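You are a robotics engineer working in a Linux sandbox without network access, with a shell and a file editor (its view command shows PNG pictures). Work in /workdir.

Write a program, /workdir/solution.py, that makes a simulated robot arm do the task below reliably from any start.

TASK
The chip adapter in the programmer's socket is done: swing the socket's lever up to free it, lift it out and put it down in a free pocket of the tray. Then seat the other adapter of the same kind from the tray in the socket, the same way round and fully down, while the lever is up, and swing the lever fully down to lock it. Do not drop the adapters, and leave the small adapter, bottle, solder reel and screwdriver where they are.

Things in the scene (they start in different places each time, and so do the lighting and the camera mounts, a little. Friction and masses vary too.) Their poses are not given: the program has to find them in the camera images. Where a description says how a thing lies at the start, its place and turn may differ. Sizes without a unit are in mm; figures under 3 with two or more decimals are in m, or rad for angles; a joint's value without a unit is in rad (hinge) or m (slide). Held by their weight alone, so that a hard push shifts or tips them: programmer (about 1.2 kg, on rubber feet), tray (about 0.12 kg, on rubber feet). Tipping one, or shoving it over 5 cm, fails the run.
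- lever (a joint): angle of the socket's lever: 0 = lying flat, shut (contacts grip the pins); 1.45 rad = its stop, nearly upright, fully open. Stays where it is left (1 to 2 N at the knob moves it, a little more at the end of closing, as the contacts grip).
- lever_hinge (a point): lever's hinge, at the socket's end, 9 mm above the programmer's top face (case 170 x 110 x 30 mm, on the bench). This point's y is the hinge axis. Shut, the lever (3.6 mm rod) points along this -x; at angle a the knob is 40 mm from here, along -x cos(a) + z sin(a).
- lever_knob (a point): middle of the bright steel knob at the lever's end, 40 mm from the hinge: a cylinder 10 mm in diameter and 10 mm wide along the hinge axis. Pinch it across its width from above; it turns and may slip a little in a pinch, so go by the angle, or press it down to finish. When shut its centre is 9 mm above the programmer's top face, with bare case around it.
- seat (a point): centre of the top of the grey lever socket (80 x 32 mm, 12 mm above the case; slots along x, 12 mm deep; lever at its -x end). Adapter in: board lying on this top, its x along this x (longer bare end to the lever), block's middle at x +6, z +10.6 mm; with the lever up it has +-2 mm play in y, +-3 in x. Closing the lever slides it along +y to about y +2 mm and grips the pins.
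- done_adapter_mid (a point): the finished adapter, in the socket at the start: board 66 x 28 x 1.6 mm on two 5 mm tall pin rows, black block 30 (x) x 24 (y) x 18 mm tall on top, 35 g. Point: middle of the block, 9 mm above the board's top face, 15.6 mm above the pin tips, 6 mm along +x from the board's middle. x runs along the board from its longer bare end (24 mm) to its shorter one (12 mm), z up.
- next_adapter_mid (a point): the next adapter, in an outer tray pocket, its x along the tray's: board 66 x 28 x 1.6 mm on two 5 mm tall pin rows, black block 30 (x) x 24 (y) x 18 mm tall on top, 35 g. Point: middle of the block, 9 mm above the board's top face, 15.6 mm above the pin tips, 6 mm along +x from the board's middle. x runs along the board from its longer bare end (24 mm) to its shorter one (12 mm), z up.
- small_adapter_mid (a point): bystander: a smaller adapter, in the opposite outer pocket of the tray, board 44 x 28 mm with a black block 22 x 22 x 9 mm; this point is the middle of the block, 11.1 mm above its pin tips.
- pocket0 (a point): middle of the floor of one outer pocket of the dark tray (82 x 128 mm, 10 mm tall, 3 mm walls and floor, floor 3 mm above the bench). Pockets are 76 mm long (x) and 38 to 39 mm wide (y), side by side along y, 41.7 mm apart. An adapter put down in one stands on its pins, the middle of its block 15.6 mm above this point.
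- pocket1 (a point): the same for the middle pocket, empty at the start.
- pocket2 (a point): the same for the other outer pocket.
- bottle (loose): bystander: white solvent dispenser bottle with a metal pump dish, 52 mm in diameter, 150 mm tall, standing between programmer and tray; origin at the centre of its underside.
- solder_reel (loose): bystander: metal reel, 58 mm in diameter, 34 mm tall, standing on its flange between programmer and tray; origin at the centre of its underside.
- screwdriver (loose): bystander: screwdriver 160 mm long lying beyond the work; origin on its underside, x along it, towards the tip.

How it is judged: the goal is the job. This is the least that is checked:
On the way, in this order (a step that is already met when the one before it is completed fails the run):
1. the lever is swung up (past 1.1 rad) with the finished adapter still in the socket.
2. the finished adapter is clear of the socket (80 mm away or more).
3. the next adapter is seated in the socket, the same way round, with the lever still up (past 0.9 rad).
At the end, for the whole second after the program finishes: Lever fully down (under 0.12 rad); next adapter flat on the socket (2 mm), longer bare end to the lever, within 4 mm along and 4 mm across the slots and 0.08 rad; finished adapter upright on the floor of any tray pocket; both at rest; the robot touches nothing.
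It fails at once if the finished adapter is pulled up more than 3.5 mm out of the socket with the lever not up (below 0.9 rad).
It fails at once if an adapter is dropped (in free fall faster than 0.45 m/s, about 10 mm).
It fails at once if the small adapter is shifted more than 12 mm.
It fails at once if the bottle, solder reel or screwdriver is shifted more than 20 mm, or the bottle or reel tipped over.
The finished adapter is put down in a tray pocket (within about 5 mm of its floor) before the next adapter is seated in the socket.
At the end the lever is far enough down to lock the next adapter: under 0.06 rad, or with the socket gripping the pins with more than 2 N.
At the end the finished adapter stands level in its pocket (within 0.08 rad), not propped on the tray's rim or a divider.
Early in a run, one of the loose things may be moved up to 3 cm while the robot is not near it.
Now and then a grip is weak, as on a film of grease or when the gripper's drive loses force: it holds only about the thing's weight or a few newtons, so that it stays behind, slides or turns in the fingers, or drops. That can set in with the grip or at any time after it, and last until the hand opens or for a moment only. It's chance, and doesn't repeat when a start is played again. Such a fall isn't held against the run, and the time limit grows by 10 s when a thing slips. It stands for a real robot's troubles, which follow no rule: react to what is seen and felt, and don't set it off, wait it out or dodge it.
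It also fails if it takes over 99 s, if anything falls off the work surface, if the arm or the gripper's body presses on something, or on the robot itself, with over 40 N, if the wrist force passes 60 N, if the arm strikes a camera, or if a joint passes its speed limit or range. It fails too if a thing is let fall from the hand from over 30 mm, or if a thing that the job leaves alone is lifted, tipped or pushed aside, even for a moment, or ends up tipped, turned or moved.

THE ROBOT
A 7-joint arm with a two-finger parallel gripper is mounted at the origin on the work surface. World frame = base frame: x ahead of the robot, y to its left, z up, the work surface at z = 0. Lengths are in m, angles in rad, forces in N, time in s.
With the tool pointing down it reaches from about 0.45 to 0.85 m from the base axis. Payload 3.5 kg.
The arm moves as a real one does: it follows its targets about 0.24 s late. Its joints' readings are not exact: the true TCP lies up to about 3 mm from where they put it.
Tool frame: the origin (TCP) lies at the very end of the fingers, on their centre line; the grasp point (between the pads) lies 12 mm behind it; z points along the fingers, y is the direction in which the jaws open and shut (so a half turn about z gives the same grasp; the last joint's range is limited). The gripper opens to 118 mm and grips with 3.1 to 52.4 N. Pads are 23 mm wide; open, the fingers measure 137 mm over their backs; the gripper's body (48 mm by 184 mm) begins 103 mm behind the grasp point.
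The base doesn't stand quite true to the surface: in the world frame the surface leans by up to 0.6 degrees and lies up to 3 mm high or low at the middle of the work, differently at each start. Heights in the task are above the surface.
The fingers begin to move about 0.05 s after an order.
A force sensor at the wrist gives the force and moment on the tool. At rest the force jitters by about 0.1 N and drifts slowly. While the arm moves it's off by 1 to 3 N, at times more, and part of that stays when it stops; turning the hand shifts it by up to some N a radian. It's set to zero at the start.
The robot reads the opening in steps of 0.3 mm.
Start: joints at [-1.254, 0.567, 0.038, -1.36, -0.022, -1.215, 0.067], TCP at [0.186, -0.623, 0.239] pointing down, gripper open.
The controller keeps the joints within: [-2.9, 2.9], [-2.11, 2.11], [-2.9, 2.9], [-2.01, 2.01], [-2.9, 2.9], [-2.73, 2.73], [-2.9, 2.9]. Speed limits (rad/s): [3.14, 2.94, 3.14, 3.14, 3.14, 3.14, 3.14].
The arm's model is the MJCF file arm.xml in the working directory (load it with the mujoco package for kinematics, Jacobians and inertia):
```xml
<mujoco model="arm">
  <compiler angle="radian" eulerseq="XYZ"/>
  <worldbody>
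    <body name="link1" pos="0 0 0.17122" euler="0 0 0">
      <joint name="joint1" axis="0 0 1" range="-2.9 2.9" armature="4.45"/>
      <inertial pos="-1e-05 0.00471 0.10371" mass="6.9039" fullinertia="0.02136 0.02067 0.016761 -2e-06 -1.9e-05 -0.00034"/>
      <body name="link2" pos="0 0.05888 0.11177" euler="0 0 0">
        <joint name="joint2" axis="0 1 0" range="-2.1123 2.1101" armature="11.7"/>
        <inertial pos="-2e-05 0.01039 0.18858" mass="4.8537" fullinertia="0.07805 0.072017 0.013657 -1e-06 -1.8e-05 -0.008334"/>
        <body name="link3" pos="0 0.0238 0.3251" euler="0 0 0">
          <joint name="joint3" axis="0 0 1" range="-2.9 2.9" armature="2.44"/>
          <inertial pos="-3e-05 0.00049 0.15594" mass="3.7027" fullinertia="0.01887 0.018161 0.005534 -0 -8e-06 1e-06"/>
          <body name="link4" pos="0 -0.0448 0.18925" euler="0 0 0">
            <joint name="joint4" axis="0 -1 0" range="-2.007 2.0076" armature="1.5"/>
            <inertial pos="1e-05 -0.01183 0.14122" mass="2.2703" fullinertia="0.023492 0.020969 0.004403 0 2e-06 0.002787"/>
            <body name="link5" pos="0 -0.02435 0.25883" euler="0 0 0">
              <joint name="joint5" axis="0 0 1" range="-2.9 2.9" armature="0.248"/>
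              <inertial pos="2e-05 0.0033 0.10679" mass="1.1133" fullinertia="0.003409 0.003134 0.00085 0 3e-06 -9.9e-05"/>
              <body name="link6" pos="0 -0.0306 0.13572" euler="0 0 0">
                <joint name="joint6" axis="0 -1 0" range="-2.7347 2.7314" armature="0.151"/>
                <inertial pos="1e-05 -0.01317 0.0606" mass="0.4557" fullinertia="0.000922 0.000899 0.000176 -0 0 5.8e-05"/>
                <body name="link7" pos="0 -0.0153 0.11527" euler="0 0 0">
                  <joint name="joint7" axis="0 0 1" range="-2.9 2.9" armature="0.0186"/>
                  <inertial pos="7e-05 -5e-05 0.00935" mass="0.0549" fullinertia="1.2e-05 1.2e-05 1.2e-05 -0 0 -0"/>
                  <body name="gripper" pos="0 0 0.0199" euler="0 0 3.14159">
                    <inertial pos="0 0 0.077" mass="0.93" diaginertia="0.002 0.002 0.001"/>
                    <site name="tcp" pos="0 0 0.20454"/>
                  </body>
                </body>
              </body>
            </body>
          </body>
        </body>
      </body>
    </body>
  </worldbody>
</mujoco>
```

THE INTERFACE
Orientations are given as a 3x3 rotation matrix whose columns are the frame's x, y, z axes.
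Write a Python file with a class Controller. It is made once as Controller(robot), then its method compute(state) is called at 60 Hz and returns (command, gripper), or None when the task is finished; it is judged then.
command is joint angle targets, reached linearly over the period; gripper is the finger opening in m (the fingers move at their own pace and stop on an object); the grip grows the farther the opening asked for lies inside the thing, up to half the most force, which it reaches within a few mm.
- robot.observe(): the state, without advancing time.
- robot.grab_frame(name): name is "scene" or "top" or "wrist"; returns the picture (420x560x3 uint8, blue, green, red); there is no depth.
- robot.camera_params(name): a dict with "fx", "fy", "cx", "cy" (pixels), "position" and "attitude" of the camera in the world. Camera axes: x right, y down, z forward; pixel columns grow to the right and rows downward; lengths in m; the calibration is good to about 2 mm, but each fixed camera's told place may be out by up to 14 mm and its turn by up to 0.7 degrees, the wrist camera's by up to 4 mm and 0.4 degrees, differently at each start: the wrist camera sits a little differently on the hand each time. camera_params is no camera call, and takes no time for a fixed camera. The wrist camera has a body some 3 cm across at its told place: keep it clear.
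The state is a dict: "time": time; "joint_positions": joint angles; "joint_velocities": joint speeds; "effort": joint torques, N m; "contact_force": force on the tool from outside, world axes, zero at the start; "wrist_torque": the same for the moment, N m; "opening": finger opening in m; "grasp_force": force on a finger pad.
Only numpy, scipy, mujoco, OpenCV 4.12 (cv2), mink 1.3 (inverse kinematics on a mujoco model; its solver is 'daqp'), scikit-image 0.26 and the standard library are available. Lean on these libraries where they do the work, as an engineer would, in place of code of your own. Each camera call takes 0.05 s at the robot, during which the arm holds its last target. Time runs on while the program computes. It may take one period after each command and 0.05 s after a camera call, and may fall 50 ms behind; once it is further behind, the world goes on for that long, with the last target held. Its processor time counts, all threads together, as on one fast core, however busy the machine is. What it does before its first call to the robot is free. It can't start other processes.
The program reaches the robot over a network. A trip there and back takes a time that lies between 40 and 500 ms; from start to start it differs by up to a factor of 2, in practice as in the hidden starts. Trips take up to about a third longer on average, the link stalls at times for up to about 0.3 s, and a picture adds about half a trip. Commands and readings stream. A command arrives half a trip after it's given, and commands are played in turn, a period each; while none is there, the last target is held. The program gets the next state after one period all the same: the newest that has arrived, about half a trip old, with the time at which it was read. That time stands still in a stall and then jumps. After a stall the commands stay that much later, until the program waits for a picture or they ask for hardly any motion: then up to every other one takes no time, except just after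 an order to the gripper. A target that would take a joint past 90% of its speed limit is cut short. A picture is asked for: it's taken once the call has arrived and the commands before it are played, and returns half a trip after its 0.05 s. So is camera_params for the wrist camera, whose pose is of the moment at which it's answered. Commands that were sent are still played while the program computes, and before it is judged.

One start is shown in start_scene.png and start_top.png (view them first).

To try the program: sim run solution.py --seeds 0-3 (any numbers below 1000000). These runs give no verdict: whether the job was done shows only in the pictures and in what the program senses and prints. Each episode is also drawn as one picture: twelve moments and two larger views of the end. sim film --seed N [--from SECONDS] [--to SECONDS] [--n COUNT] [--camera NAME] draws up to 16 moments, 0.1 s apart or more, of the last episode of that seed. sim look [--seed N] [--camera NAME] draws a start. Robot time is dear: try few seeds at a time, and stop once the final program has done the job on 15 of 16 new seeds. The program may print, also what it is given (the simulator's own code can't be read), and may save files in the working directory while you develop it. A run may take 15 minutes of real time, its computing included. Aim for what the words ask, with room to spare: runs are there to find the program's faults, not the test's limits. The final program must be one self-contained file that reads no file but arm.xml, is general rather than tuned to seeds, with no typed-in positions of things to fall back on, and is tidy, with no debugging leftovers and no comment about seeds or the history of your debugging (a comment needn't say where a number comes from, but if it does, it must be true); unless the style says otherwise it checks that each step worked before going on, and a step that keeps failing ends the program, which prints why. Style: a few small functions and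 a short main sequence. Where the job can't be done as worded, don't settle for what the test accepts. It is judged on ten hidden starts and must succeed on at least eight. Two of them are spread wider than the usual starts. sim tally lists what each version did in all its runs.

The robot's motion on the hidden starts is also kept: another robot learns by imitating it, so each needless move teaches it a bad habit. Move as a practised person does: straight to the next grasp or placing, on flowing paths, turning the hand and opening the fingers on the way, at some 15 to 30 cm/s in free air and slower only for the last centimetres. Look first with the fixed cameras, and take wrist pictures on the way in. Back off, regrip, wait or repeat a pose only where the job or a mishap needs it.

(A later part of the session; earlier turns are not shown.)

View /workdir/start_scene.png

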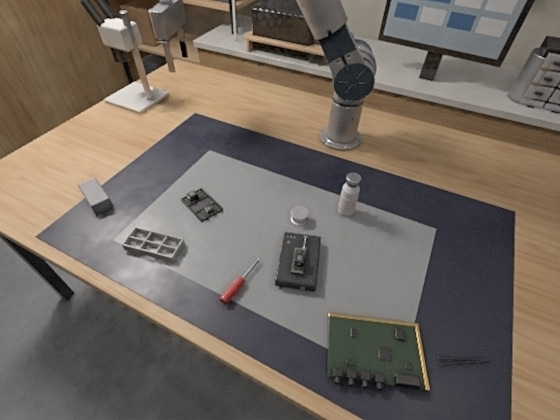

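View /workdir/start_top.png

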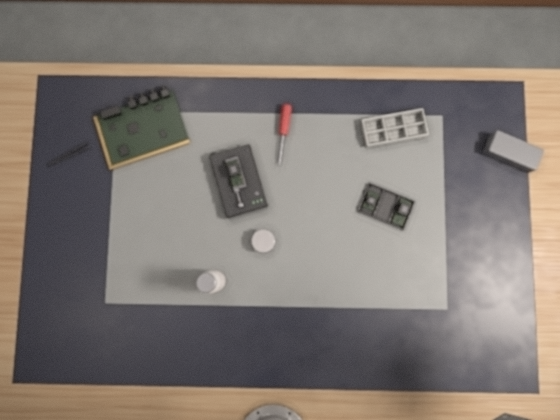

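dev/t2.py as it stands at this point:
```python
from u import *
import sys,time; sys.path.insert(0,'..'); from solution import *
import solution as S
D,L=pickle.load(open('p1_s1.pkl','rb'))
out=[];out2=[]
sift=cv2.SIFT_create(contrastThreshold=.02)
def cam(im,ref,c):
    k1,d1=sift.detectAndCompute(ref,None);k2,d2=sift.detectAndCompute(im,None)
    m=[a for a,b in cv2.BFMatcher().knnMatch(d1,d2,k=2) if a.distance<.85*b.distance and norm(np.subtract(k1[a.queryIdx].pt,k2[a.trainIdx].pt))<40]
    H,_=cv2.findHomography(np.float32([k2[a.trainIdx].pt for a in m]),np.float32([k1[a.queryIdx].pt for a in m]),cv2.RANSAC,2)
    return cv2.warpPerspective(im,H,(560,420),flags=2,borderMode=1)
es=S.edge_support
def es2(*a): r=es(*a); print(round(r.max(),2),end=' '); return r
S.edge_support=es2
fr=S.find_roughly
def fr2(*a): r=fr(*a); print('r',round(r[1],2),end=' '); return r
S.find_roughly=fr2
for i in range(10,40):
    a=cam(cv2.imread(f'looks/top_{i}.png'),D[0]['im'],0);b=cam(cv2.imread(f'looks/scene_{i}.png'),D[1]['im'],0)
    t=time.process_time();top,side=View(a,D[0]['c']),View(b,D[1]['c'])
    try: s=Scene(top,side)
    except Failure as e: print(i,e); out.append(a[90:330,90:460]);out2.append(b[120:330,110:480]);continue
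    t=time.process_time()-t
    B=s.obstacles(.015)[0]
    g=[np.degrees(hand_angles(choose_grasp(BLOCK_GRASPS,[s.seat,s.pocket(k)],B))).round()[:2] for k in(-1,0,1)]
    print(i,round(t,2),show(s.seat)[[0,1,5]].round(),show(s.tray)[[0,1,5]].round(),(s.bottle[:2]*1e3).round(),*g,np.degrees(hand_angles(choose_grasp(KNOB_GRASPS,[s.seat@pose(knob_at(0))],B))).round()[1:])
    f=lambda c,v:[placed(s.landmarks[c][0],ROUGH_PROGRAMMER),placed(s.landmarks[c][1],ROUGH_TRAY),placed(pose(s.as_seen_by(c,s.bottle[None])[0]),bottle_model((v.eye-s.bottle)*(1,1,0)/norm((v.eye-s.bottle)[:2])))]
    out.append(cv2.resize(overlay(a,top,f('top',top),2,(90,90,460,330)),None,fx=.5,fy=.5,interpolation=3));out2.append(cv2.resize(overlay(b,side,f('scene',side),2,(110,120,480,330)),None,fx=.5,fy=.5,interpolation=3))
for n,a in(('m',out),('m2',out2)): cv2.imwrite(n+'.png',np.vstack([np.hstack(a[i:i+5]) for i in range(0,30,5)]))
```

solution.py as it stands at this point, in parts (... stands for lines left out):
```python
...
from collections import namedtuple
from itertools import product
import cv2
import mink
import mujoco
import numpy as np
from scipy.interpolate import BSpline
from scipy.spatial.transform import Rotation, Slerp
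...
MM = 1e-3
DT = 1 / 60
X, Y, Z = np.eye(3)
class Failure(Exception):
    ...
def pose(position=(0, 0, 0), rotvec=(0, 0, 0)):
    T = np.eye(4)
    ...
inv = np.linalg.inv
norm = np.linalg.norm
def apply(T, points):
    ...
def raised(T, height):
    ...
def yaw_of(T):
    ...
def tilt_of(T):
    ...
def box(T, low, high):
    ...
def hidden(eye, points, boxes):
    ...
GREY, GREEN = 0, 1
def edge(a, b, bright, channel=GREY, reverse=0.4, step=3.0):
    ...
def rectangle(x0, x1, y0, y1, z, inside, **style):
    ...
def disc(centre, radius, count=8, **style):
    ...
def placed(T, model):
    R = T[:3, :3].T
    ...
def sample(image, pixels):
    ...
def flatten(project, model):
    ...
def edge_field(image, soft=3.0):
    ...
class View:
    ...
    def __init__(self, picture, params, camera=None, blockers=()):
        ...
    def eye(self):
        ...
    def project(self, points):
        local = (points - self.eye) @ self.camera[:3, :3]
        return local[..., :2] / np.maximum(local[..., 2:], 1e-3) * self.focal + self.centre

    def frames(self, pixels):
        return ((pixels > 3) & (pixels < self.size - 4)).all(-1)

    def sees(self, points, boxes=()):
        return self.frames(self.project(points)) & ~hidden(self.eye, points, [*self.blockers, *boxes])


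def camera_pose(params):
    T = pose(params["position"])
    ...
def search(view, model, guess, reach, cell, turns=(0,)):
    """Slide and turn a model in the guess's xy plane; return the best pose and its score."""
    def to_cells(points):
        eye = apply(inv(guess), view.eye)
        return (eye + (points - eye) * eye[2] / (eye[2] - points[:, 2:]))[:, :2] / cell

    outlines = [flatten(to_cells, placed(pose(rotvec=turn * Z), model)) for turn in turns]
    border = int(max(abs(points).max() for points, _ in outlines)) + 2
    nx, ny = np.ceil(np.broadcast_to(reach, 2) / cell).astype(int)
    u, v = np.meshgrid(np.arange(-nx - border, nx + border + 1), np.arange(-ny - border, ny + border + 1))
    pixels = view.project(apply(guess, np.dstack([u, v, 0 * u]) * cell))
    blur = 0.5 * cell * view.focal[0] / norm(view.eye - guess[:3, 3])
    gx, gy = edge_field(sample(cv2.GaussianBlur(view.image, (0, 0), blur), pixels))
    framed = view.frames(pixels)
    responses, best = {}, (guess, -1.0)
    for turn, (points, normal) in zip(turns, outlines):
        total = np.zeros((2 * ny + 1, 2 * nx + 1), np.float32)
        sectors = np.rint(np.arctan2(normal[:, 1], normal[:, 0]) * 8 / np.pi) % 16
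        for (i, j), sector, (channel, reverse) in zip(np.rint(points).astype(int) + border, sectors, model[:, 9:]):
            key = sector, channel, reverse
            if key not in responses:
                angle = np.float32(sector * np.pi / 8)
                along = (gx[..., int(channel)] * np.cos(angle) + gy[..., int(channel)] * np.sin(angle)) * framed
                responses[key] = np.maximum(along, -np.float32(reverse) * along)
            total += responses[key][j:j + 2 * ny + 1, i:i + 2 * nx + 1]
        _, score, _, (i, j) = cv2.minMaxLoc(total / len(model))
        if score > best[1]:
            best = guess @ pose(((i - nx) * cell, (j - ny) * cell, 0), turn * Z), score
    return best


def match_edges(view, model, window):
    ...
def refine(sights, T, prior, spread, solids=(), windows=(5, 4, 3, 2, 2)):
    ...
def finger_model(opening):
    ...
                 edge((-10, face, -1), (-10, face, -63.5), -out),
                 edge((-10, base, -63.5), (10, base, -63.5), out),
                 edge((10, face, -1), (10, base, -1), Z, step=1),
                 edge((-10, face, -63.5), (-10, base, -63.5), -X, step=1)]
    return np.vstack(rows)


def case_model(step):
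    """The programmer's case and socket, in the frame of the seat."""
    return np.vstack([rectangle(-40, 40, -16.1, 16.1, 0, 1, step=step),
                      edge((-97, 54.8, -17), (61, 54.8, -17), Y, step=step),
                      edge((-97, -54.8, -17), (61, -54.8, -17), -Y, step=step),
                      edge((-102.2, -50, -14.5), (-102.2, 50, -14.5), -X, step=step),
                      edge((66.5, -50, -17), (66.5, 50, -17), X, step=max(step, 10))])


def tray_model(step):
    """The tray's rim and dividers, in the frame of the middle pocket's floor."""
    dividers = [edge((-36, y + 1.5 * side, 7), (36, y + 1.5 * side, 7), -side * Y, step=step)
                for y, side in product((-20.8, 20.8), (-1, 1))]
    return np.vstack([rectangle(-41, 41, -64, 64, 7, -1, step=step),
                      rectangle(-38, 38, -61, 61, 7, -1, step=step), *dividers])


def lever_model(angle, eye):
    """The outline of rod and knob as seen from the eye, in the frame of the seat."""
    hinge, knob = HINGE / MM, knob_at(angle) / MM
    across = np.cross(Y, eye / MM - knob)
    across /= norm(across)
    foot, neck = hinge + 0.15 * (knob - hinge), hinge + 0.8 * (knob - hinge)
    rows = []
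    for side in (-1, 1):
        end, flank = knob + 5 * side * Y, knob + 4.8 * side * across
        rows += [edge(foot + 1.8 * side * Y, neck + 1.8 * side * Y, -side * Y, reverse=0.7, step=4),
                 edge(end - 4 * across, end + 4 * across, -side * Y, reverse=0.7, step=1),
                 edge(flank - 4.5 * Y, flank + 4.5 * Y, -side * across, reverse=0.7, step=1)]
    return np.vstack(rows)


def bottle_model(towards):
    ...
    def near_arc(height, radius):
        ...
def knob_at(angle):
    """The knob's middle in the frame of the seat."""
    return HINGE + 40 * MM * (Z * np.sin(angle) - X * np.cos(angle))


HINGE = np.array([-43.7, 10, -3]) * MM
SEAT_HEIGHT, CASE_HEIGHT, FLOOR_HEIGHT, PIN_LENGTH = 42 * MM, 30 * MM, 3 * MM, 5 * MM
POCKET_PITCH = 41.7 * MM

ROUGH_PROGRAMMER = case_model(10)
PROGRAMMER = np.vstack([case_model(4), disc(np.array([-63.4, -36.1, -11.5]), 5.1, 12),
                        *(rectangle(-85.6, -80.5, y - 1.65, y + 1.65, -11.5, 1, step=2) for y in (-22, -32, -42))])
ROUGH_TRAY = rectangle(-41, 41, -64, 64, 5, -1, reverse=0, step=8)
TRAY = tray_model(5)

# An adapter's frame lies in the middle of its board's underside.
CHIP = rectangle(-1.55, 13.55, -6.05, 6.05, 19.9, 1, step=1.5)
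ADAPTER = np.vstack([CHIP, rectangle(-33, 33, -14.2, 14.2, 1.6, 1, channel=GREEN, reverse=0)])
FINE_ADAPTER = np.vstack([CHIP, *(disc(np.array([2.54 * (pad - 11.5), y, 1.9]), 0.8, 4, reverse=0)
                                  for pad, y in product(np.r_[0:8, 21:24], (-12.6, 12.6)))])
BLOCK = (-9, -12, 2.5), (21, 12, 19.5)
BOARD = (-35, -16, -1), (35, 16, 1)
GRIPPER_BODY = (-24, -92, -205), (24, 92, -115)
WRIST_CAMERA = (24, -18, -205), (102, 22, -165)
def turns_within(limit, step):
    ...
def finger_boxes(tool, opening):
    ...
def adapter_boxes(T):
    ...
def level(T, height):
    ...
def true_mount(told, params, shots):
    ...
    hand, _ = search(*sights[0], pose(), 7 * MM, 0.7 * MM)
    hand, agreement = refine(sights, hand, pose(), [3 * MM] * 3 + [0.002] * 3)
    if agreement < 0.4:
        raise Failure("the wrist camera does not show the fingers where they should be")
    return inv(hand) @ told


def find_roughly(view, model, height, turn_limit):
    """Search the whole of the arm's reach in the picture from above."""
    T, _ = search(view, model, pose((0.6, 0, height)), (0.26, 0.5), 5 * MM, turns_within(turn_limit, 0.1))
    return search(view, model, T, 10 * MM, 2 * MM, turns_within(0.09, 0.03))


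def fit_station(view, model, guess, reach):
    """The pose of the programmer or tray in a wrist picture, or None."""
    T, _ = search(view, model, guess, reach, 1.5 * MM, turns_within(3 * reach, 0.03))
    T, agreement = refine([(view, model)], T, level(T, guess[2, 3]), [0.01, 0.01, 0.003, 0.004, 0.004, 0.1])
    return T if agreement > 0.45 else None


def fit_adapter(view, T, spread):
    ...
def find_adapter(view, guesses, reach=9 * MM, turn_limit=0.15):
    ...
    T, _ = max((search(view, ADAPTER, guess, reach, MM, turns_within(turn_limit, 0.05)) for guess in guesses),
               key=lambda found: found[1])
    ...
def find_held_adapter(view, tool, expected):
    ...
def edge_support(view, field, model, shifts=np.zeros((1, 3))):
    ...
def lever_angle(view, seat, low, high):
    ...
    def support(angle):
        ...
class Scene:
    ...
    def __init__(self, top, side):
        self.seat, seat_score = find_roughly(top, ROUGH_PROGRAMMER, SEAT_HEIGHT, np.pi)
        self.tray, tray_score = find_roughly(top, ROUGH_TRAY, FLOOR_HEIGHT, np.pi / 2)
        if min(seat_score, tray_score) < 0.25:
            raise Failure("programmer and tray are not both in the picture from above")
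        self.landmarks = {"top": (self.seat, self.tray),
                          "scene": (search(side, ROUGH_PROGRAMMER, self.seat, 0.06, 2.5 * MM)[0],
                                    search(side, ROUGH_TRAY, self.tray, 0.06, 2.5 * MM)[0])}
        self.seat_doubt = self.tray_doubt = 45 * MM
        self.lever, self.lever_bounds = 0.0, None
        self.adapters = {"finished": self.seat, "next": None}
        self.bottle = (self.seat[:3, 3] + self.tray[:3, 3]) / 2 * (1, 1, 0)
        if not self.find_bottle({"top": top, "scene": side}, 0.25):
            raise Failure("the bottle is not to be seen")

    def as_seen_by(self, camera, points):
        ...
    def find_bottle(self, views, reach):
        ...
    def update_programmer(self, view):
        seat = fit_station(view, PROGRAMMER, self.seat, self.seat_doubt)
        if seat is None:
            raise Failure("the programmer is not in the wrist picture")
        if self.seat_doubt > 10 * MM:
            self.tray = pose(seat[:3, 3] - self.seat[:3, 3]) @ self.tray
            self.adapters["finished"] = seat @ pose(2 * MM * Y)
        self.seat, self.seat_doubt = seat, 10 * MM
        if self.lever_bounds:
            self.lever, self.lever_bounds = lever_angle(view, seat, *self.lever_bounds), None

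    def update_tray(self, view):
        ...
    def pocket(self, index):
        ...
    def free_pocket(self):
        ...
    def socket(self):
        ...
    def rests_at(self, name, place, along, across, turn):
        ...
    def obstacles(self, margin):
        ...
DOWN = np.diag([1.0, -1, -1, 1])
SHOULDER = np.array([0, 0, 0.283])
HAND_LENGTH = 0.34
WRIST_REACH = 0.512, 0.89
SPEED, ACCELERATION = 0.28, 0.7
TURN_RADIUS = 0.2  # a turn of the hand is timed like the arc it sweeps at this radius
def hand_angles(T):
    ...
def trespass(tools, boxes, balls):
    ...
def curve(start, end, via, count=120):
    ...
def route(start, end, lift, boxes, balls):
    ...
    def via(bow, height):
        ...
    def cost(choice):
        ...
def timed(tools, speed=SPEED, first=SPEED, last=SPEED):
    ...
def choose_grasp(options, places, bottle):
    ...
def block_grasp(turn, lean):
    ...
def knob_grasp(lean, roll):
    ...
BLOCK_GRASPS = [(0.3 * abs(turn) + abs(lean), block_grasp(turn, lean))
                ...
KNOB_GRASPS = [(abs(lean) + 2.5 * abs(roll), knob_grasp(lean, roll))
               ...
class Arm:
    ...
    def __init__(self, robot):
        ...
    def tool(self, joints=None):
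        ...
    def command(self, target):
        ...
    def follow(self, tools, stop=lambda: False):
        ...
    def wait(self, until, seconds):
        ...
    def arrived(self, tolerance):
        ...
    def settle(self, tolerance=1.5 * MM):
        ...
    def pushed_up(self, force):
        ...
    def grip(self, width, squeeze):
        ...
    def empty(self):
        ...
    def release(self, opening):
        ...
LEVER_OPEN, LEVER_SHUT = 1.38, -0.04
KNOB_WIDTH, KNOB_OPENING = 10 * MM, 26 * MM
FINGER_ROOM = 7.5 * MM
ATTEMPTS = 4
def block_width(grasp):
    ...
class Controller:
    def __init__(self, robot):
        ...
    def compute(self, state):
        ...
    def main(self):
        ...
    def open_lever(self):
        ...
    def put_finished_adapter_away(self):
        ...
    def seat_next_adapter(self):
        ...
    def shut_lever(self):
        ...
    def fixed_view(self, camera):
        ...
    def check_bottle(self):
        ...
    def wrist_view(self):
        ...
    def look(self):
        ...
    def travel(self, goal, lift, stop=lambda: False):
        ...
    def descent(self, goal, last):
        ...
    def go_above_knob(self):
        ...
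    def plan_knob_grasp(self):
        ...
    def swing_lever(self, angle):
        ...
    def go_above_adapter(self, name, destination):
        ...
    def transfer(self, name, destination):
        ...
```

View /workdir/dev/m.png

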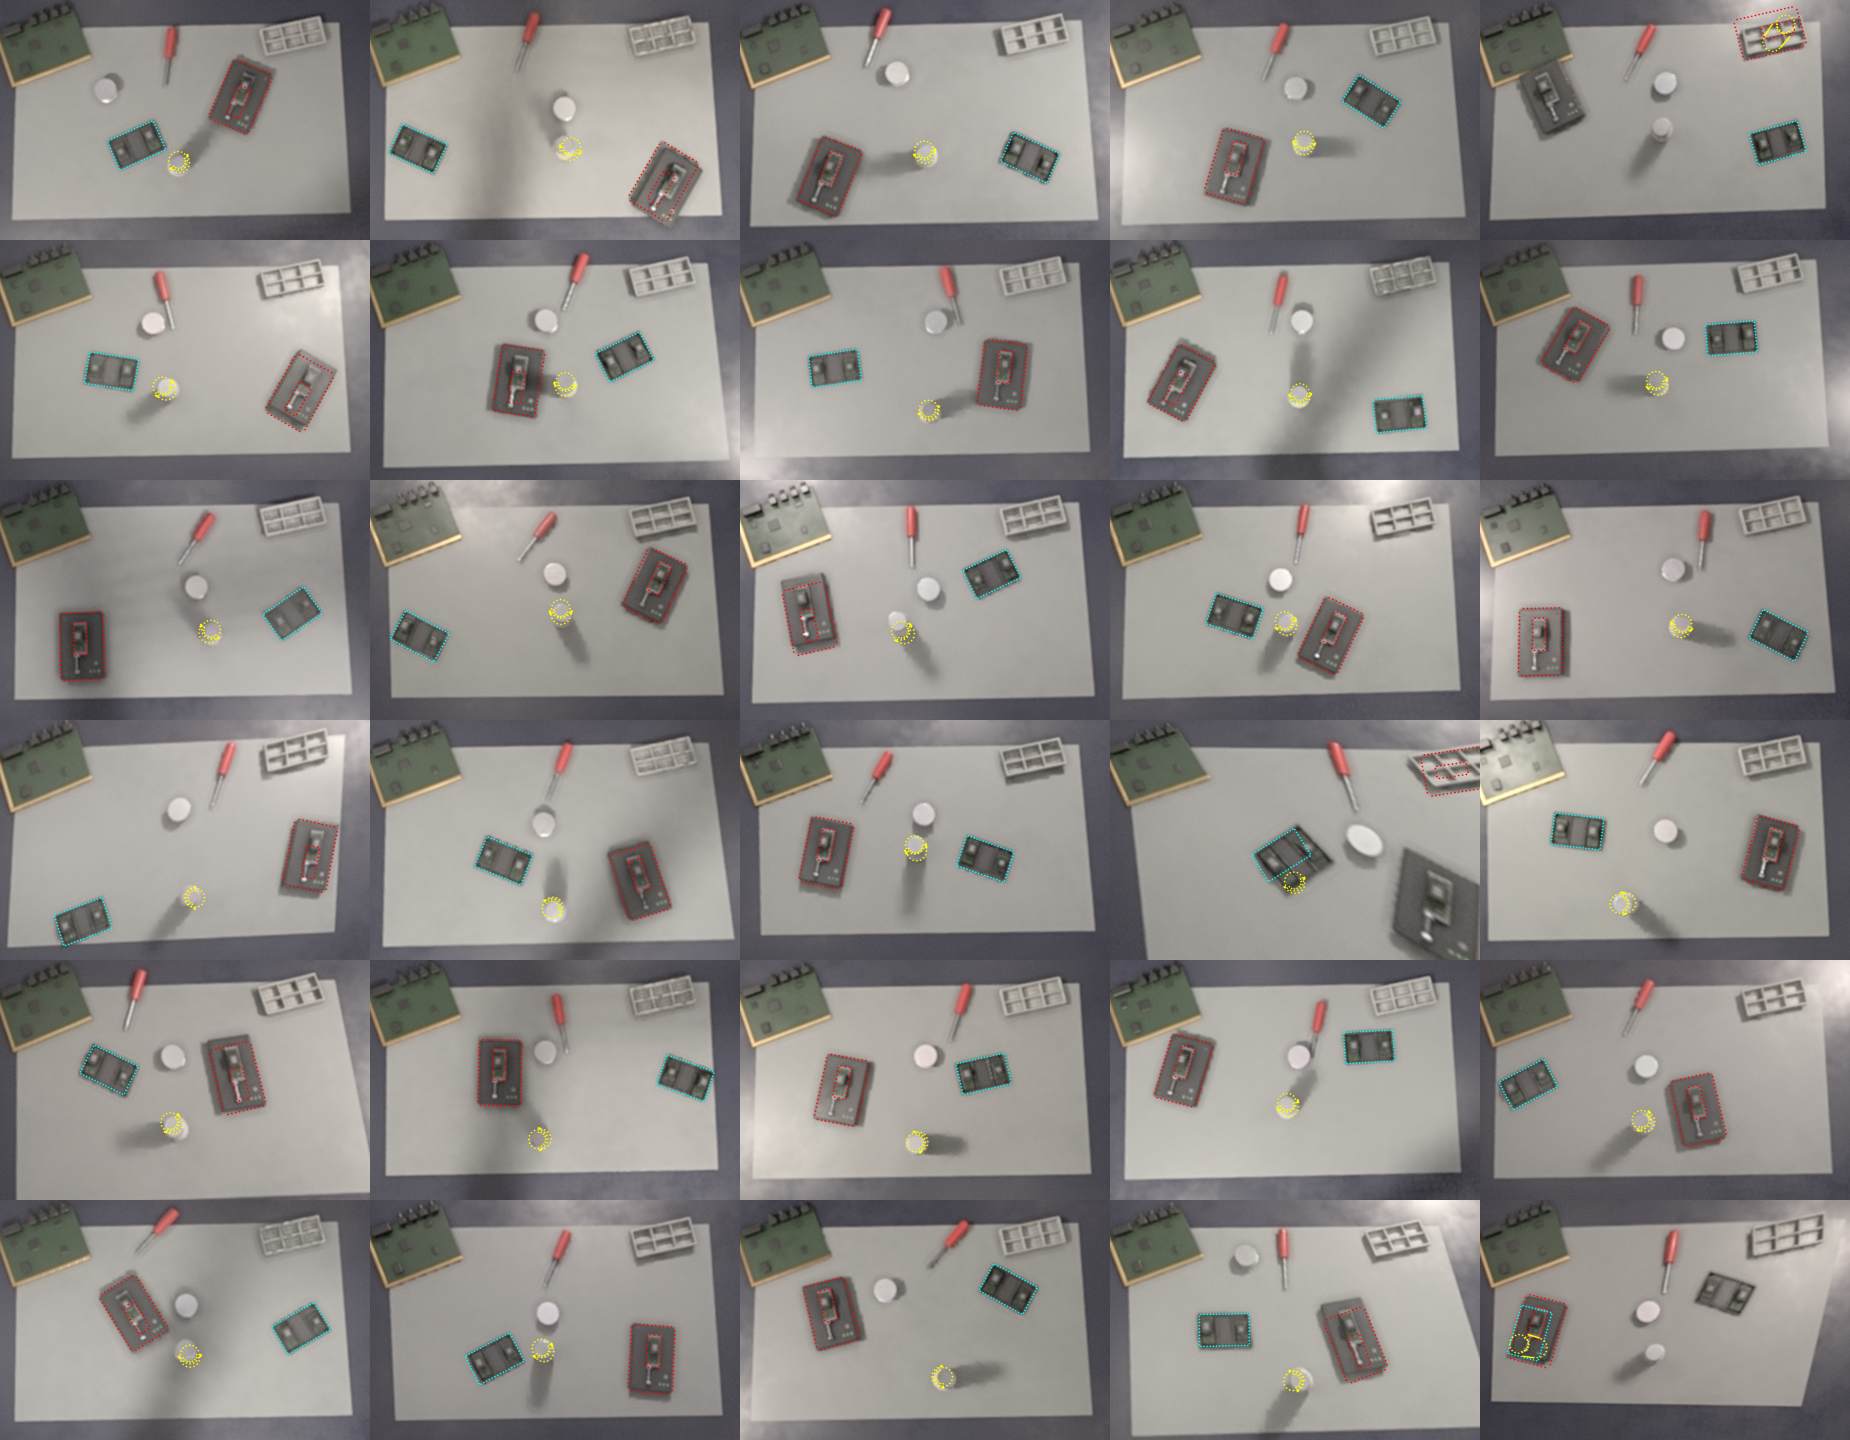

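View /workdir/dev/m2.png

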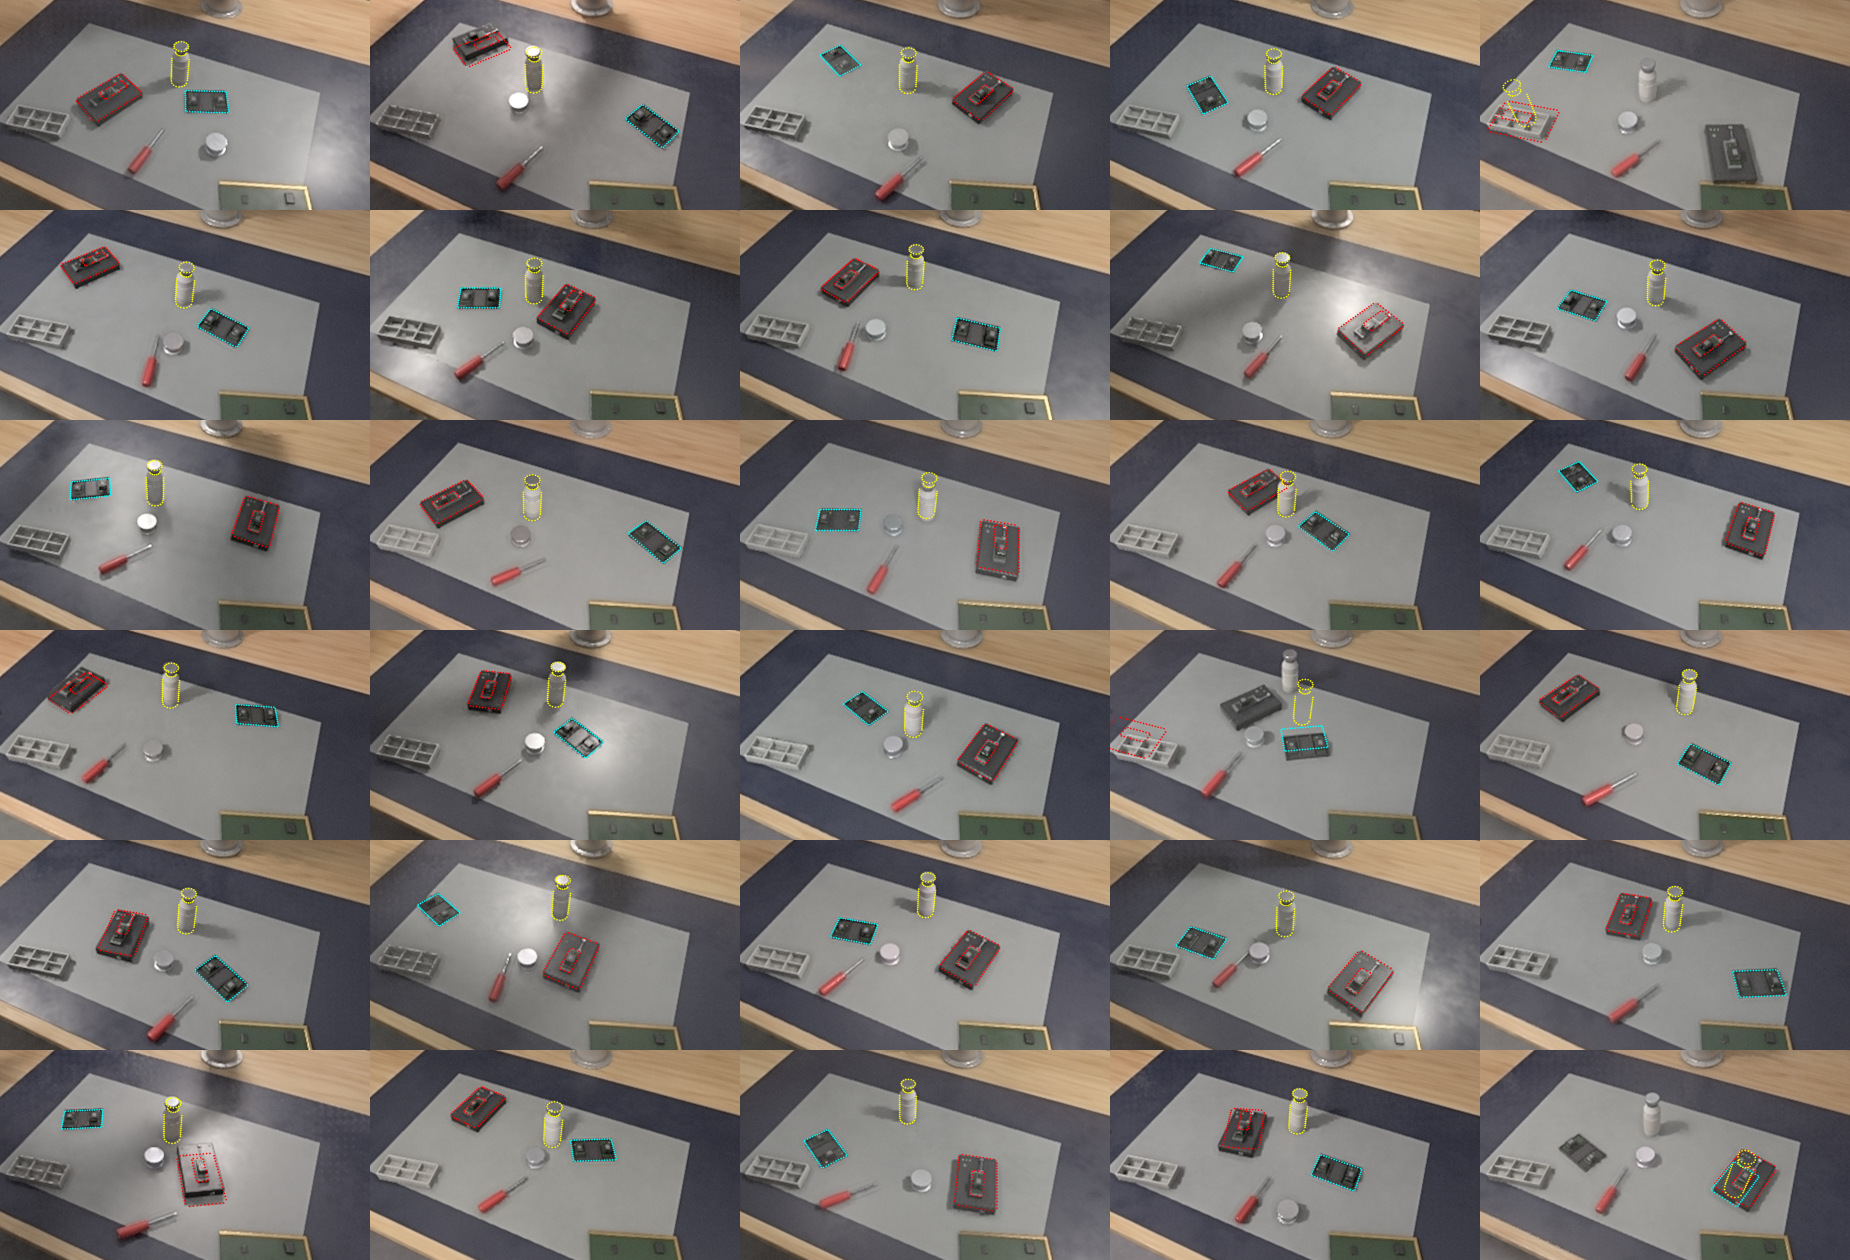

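```bash
cd /workdir/dev; rm a_core.py.bak 2>/dev/null; cat > ed.py <<'E'
def sub(*pairs,f='/workdir/solution.py'):
    s=open(f).read()
    for a,b in zip(pairs[::2],pairs[1::2]):
        if isinstance(a,tuple):
            assert s.count(a[0])==1,(s.count(a[0]),a[0]); i=s.index(a[0]); j=s.index(a[1],i) if a[1] else len(s); s=s[:i]+b+s[j:]
        else:
            assert s.count(a)==1,(s.count(a),a); s=s.replace(a,b)
    open(f,'w').write(s)
E
python - <<'E'
from ed import sub
sub(('def case_model','def lever_model'),'''def case_model(eye):
    """The programmer's case as seen from the eye, in the frame of the seat."""
    corners = np.array([(-102.2, -54.8, 0), (66.5, -54.8, 0), (66.5, 54.8, 0), (-102.2, 54.8, 0)])
    rows = []
    for a, b in zip(corners, np.roll(corners, -1, axis=0)):
        a, b = a + 0.04 * (b - a), b + 0.04 * (a - b)
        out = np.cross(b - a, Z) / norm(b - a)
        facing = (eye / MM - a) @ out / (eye[2] / MM)
        if facing > 0:
            rows.append(edge(a - 38 * Z, b - 38 * Z, out, step=5))
        else:
            rounded_rim = (17 - 4 * min(-facing, 0.7)) * Z
            rows.append(edge(a - rounded_rim, b - rounded_rim, out, step=5))
    return np.vstack(rows)


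''',
('ROUGH_PROGRAMMER = ',"# An adapter's frame"),'''CASE_OUTLINE = rectangle(-85, 85, -55, 55, -17, -1, reverse=0, step=10)
FITTINGS = np.vstack([rectangle(-40, 40, -16.1, 16.1, 0, 1), disc(np.array([-63.4, -36.1, -11.5]), 5.1, 12),
                      *(rectangle(-85.6, -80.5, y - 1.65, y + 1.65, -11.5, 1, step=2) for y in (-22, -32, -42))])

# The tray's frame lies in the middle pocket's floor.
TRAY_OUTLINE = rectangle(-41, 41, -64, 64, 5, -1, reverse=0, step=8)
TRAY = np.vstack([rectangle(-41, 41, -64, 64, 7, -1, step=5), rectangle(-38, 38, -61, 61, 7, -1, step=5),
                  *(edge((-36, y + 1.5 * side, 7), (36, y + 1.5 * side, 7), -side * Y, step=5)
                    for y, side in product((-20.8, 20.8), (-1, 1)))])

''',
('def find_roughly','def fit_station'),'''def find_outline(view, model, height):
    """Search the whole of the arm's reach in the picture from above."""
    T, _ = search(view, model, pose((0.58, 0, height)), (0.28, 0.52), 5 * MM, turns_within(np.pi / 2, 0.08))
    T, score = search(view, model, T, 10 * MM, 2 * MM, turns_within(0.09, 0.03))
    if score < 0.35:
        raise Failure("programmer and tray are not both in the picture from above")
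    return T


def find_programmer(view, guesses, reach):
    """The seat's pose in a fixed camera's picture of the programmer, loaded and shut."""
    found = []
    for guess in guesses:
        eye = apply(inv(guess), view.eye)
        model = np.vstack([case_model(eye), FITTINGS[::2], ADAPTER[::2], lever_model(0, eye)])
        found.append(search(view, model, guess, reach, 2 * MM, turns_within(0.06, 0.03)))
    return max(found, key=lambda result: result[1])[0]


''',
('        self.seat, seat_score','        self.seat_doubt = self'),'''        case = find_outline(top, CASE_OUTLINE, SEAT_HEIGHT)
        ways_round = [case @ pose(rotvec=turn * Z) @ pose(18 * MM * X) for turn in (0, np.pi)]
        self.seat = find_programmer(top, ways_round, 20 * MM)
        top.blockers = [box(case, (-90, -60, -12), (90, 60, -11))]
        self.tray = find_outline(top, TRAY_OUTLINE, FLOOR_HEIGHT)
        self.landmarks = {"top": (self.seat, self.tray),
                          "scene": (find_programmer(side, [self.seat], 55 * MM),
                                    search(side, TRAY_OUTLINE, self.tray, 55 * MM, 2 * MM)[0])}
''',
'''        seat = fit_station(view, PROGRAMMER, self.seat''','''        model = np.vstack([case_model(apply(inv(self.seat), view.eye)), FITTINGS])
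        seat = fit_station(view, model, self.seat''',
'    framed = view.frames(pixels)\n','    framed = sample(view.clear_mask(), pixels) * view.frames(pixels)\n',
'    def sees(self','''    def clear_mask(self):
        mask = np.ones(self.image.shape[:2], np.uint8)
        for T, low, high in self.blockers:
            corners = self.project(apply(T, list(product(*zip(low, high)))))
            cv2.fillConvexPoly(mask, cv2.convexHull(corners.astype(np.int32)), 0)
        return mask

    def sees(self''')
sub("    H,_=cv2.findHomography(np.float32([k2[a.trainIdx].pt for a in m]),np.float32([k1[a.queryIdx].pt for a in m]),cv2.RANSAC,2)","    H=np.eye(3);H[:2,2]=np.median([np.subtract(k1[a.queryIdx].pt,k2[a.trainIdx].pt) for a in m],0)",
('fr=S.find_r','for i in range(10'),'''fr=S.search
def fr2(*a): r=fr(*a); print('%.2f'%r[1],end=' '); return r
S.search=fr2
''','ROUGH_PROGRAMMER','FITTINGS','ROUGH_TRAY','TRAY_OUTLINE',f='t2.py')
E
OMP_NUM_THREADS=1 python t2.py
```

View /workdir/dev/m.png

```text
0.69 0.70 0.59 0.40 0.82 0.78 0.46 0.77 0.51 0.52 10 0.48 [ 630. -140.  -28.] [510. 140.  21.] [455.  38.] [0. 0.] [0. 0.] [0. 0.] [0. 0.]
0.52 0.46 0.54 0.36 0.83 0.80 0.41 0.35 0.43 0.68 11 0.39 [ 397. -274.  -32.] [494. 363. -26.] [491.  -8.] [0. 5.] [0. 5.] [0. 5.] [21.  0.]
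0.57 0.56 0.56 0.38 0.78 0.76 0.37 0.66 0.54 0.47 12 0.38 [440. 245. -23.] [ 444. -247.  -28.] [467.  16.] [0. 0.] [0. 0.] [0. 0.] [14.  0.]
0.61 0.55 0.51 0.37 0.75 0.78 0.54 0.79 0.59 0.52 13 0.46 [463. 156. -18.] [ 602. -192.  -35.] [498. -11.] [0. 5.] [0. 5.] [0. 5.] [17.  0.]
0.57 0.52 0.37 0.35 0.74 0.75 0.29 0.73 0.49 0.32 14 0.4 [ 769. -292.  -81.] [ 471. -276.   14.] [ 742. -302.] [0. 0.] [0. 0.] [0. 0.] [0. 0.]
0.59 0.65 0.52 0.41 0.78 0.75 0.52 0.83 0.53 0.57 15 0.38 [ 473. -297.  -34.] [525. 198. -12.] [467.  55.] [ 0. 14.] [0. 0.] [0. 0.] [7. 0.]
0.69 0.68 0.59 0.43 0.82 0.81 0.55 0.73 0.54 0.53 16 0.43 [530. 106. -11.] [ 567. -164.   25.] [496.  -8.] [0. 0.] [0. 0.] [0. 0.] [7. 0.]
0.58 0.60 0.56 0.38 0.72 0.77 0.49 0.65 0.49 0.6 17 0.38 [ 522. -178.  -12.] [548. 260.   5.] [423.  20.] [0. 0.] [0. 0.] [0. 0.] [7. 0.]
0.66 0.67 0.60 0.45 0.83 0.79 0.45 0.63 0.54 0.53 18 0.35 [534. 299. -30.] [ 402. -243.    2.] [468.  11.] [0. 5.] [0. 9.] [ 0. 14.] [0. 0.]
0.56 0.49 0.53 0.37 0.83 0.77 0.55 0.78 0.53 0.51 19 0.42 [618. 230. -32.] [ 600. -168.    2.] [490.  34.] [0. 0.] [0. 0.] [0. 0.] [0. 0.]
0.73 0.65 0.58 0.42 0.76 0.74 0.50 0.55 0.47 0.64 20 0.35 [458. 276.   0.] [ 504. -265.   32.] [464. -47.] [0. 0.] [0. 0.] [0. 0.] [10.  0.]
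0.62 0.56 0.50 0.37 0.72 0.68 0.47 0.61 0.47 0.53 21 0.36 [ 603. -257.  -29.] [465. 380. -26.] [517.   2.] [0. 0.] [0. 0.] [0. 0.] [0. 0.]
0.48 0.44 0.47 0.38 0.75 0.74 0.27 0.66 0.49 0.53 22 0.39 [552. 315.   9.] [ 617. -169.   23.] [483.  59.] [0. 0.] [0. 0.] [0. 0.] [0. 0.]
0.72 0.71 0.55 0.42 0.78 0.76 0.47 0.47 0.51 0.52 23 0.35 [464. -80. -29.] [512. 172. -23.] [481.  39.] [-90. -14.] [0. 5.] [0. 5.] [24.  8.]
0.61 0.54 0.53 0.37 0.78 0.77 0.55 0.72 0.52 0.54 24 0.36 [489. 333.  -3.] [ 449. -267.  -32.] [490. -12.] [0. 0.] [0. 0.] [0. 0.] [0. 0.]
0.62 0.56 0.51 0.40 0.72 0.69 0.43 0.37 0.47 0.56 25 0.39 [ 530. -331.   -7.] [369. 247.  20.] [425. -25.] [ 0. 14.] [ 0. 14.] [0. 9.] [0. 0.]
0.70 0.68 0.56 0.39 0.81 0.78 0.50 0.59 0.5 0.64 26 0.36 [ 453. -172.   12.] [504. 153. -25.] [384.  36.] [0. 5.] [0. 5.] [0. 5.] [21.  0.]
0.68 0.68 0.56 0.44 0.76 0.72 0.46 0.33 0.47 0.5 27 0.39 [539. 271. -15.] [ 482. -131.  -23.] [524.  42.] [0. 5.] [0. 5.] [0. 0.] [0. 0.]
0.70 0.75 0.56 0.44 0.76 0.77 0.49 0.65 0.5 0.66 28 0.45 [499. -90. -34.] [558. 134.  29.] [346.   1.] [0. 0.] [0. 0.] [0. 0.] [14.  0.]
0.63 0.56 0.49 0.37 0.77 0.75 0.46 0.72 0.49 0.63 29 0.4 [ 534. -266.  -17.] [575. 232.  -7.] [401. 109.] [0. 0.] [0. 0.] [0. 0.] [0. 0.]
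0.63 0.61 0.57 0.40 0.75 0.76 0.56 0.73 0.59 0.61 30 0.38 [ 600. -112.    8.] [598. 211. -26.] [459.  46.] [0. 0.] [0. 0.] [0. 0.] [0. 0.]
0.79 0.74 0.59 0.44 0.78 0.72 0.49 0.55 0.44 0.64 31 0.44 [583. 146.  -5.] [ 523. -329.  -26.] [388.  52.] [0. 0.] [0. 0.] [0. 0.] [0. 0.]
0.56 0.54 0.49 0.35 0.81 0.78 0.57 0.74 0.57 0.61 32 0.39 [543. 214. -13.] [ 565. -150.   12.] [393.  25.] [0. 0.] [0. 0.] [0. 0.] [0. 0.]
0.56 0.55 0.57 0.43 0.81 0.81 0.52 0.70 0.55 0.46 33 0.37 [603. 298. -20.] [ 620. -188.    0.] [475.  37.] [0. 0.] [0. 0.] [0. 0.] [0. 0.]
0.59 0.62 0.50 0.34 0.74 0.74 0.47 0.48 0.53 0.61 34 0.4 [483. -61.   9.] [554. 367.  25.] [445.  73.] [0. 5.] [0. 5.] [0. 5.] [21.  0.]
0.64 0.61 0.51 0.37 0.78 0.77 0.42 0.63 0.5 0.56 35 0.39 [583. 140.  30.] [ 522. -309.   28.] [475.  -1.] [0. 0.] [0. 0.] [0. 0.] [0. 0.]
0.68 0.72 0.53 0.40 0.71 0.71 0.48 0.72 0.53 0.6 36 0.41 [ 457. -237.   -9.] [459. 177.  23.] [472.  47.] [0. 9.] [0. 5.] [0. 5.] [14.  0.]
0.61 0.54 0.54 0.39 0.80 0.79 0.46 0.76 0.54 0.58 37 0.44 [593. 254.  12.] [ 630. -215.  -29.] [405. -33.] [0. 0.] [0. 0.] [0. 0.] [0. 0.]
0.56 0.59 0.51 0.36 0.77 0.74 0.56 0.73 0.56 0.64 38 0.37 [523. -95.   8.] [533. 220.  -2.] [409.  52.] [0. 0.] [0. 0.] [0. 0.] [10.  0.]
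0.52 0.58 0.53 0.40 0.73 0.72 0.58 0.73 0.55 0.58 39 0.41 [549. 313. -14.] [ 619. -156.  -20.] [462.   5.] [0. 0.] [0. 0.] [0. 0.] [0. 0.]
```

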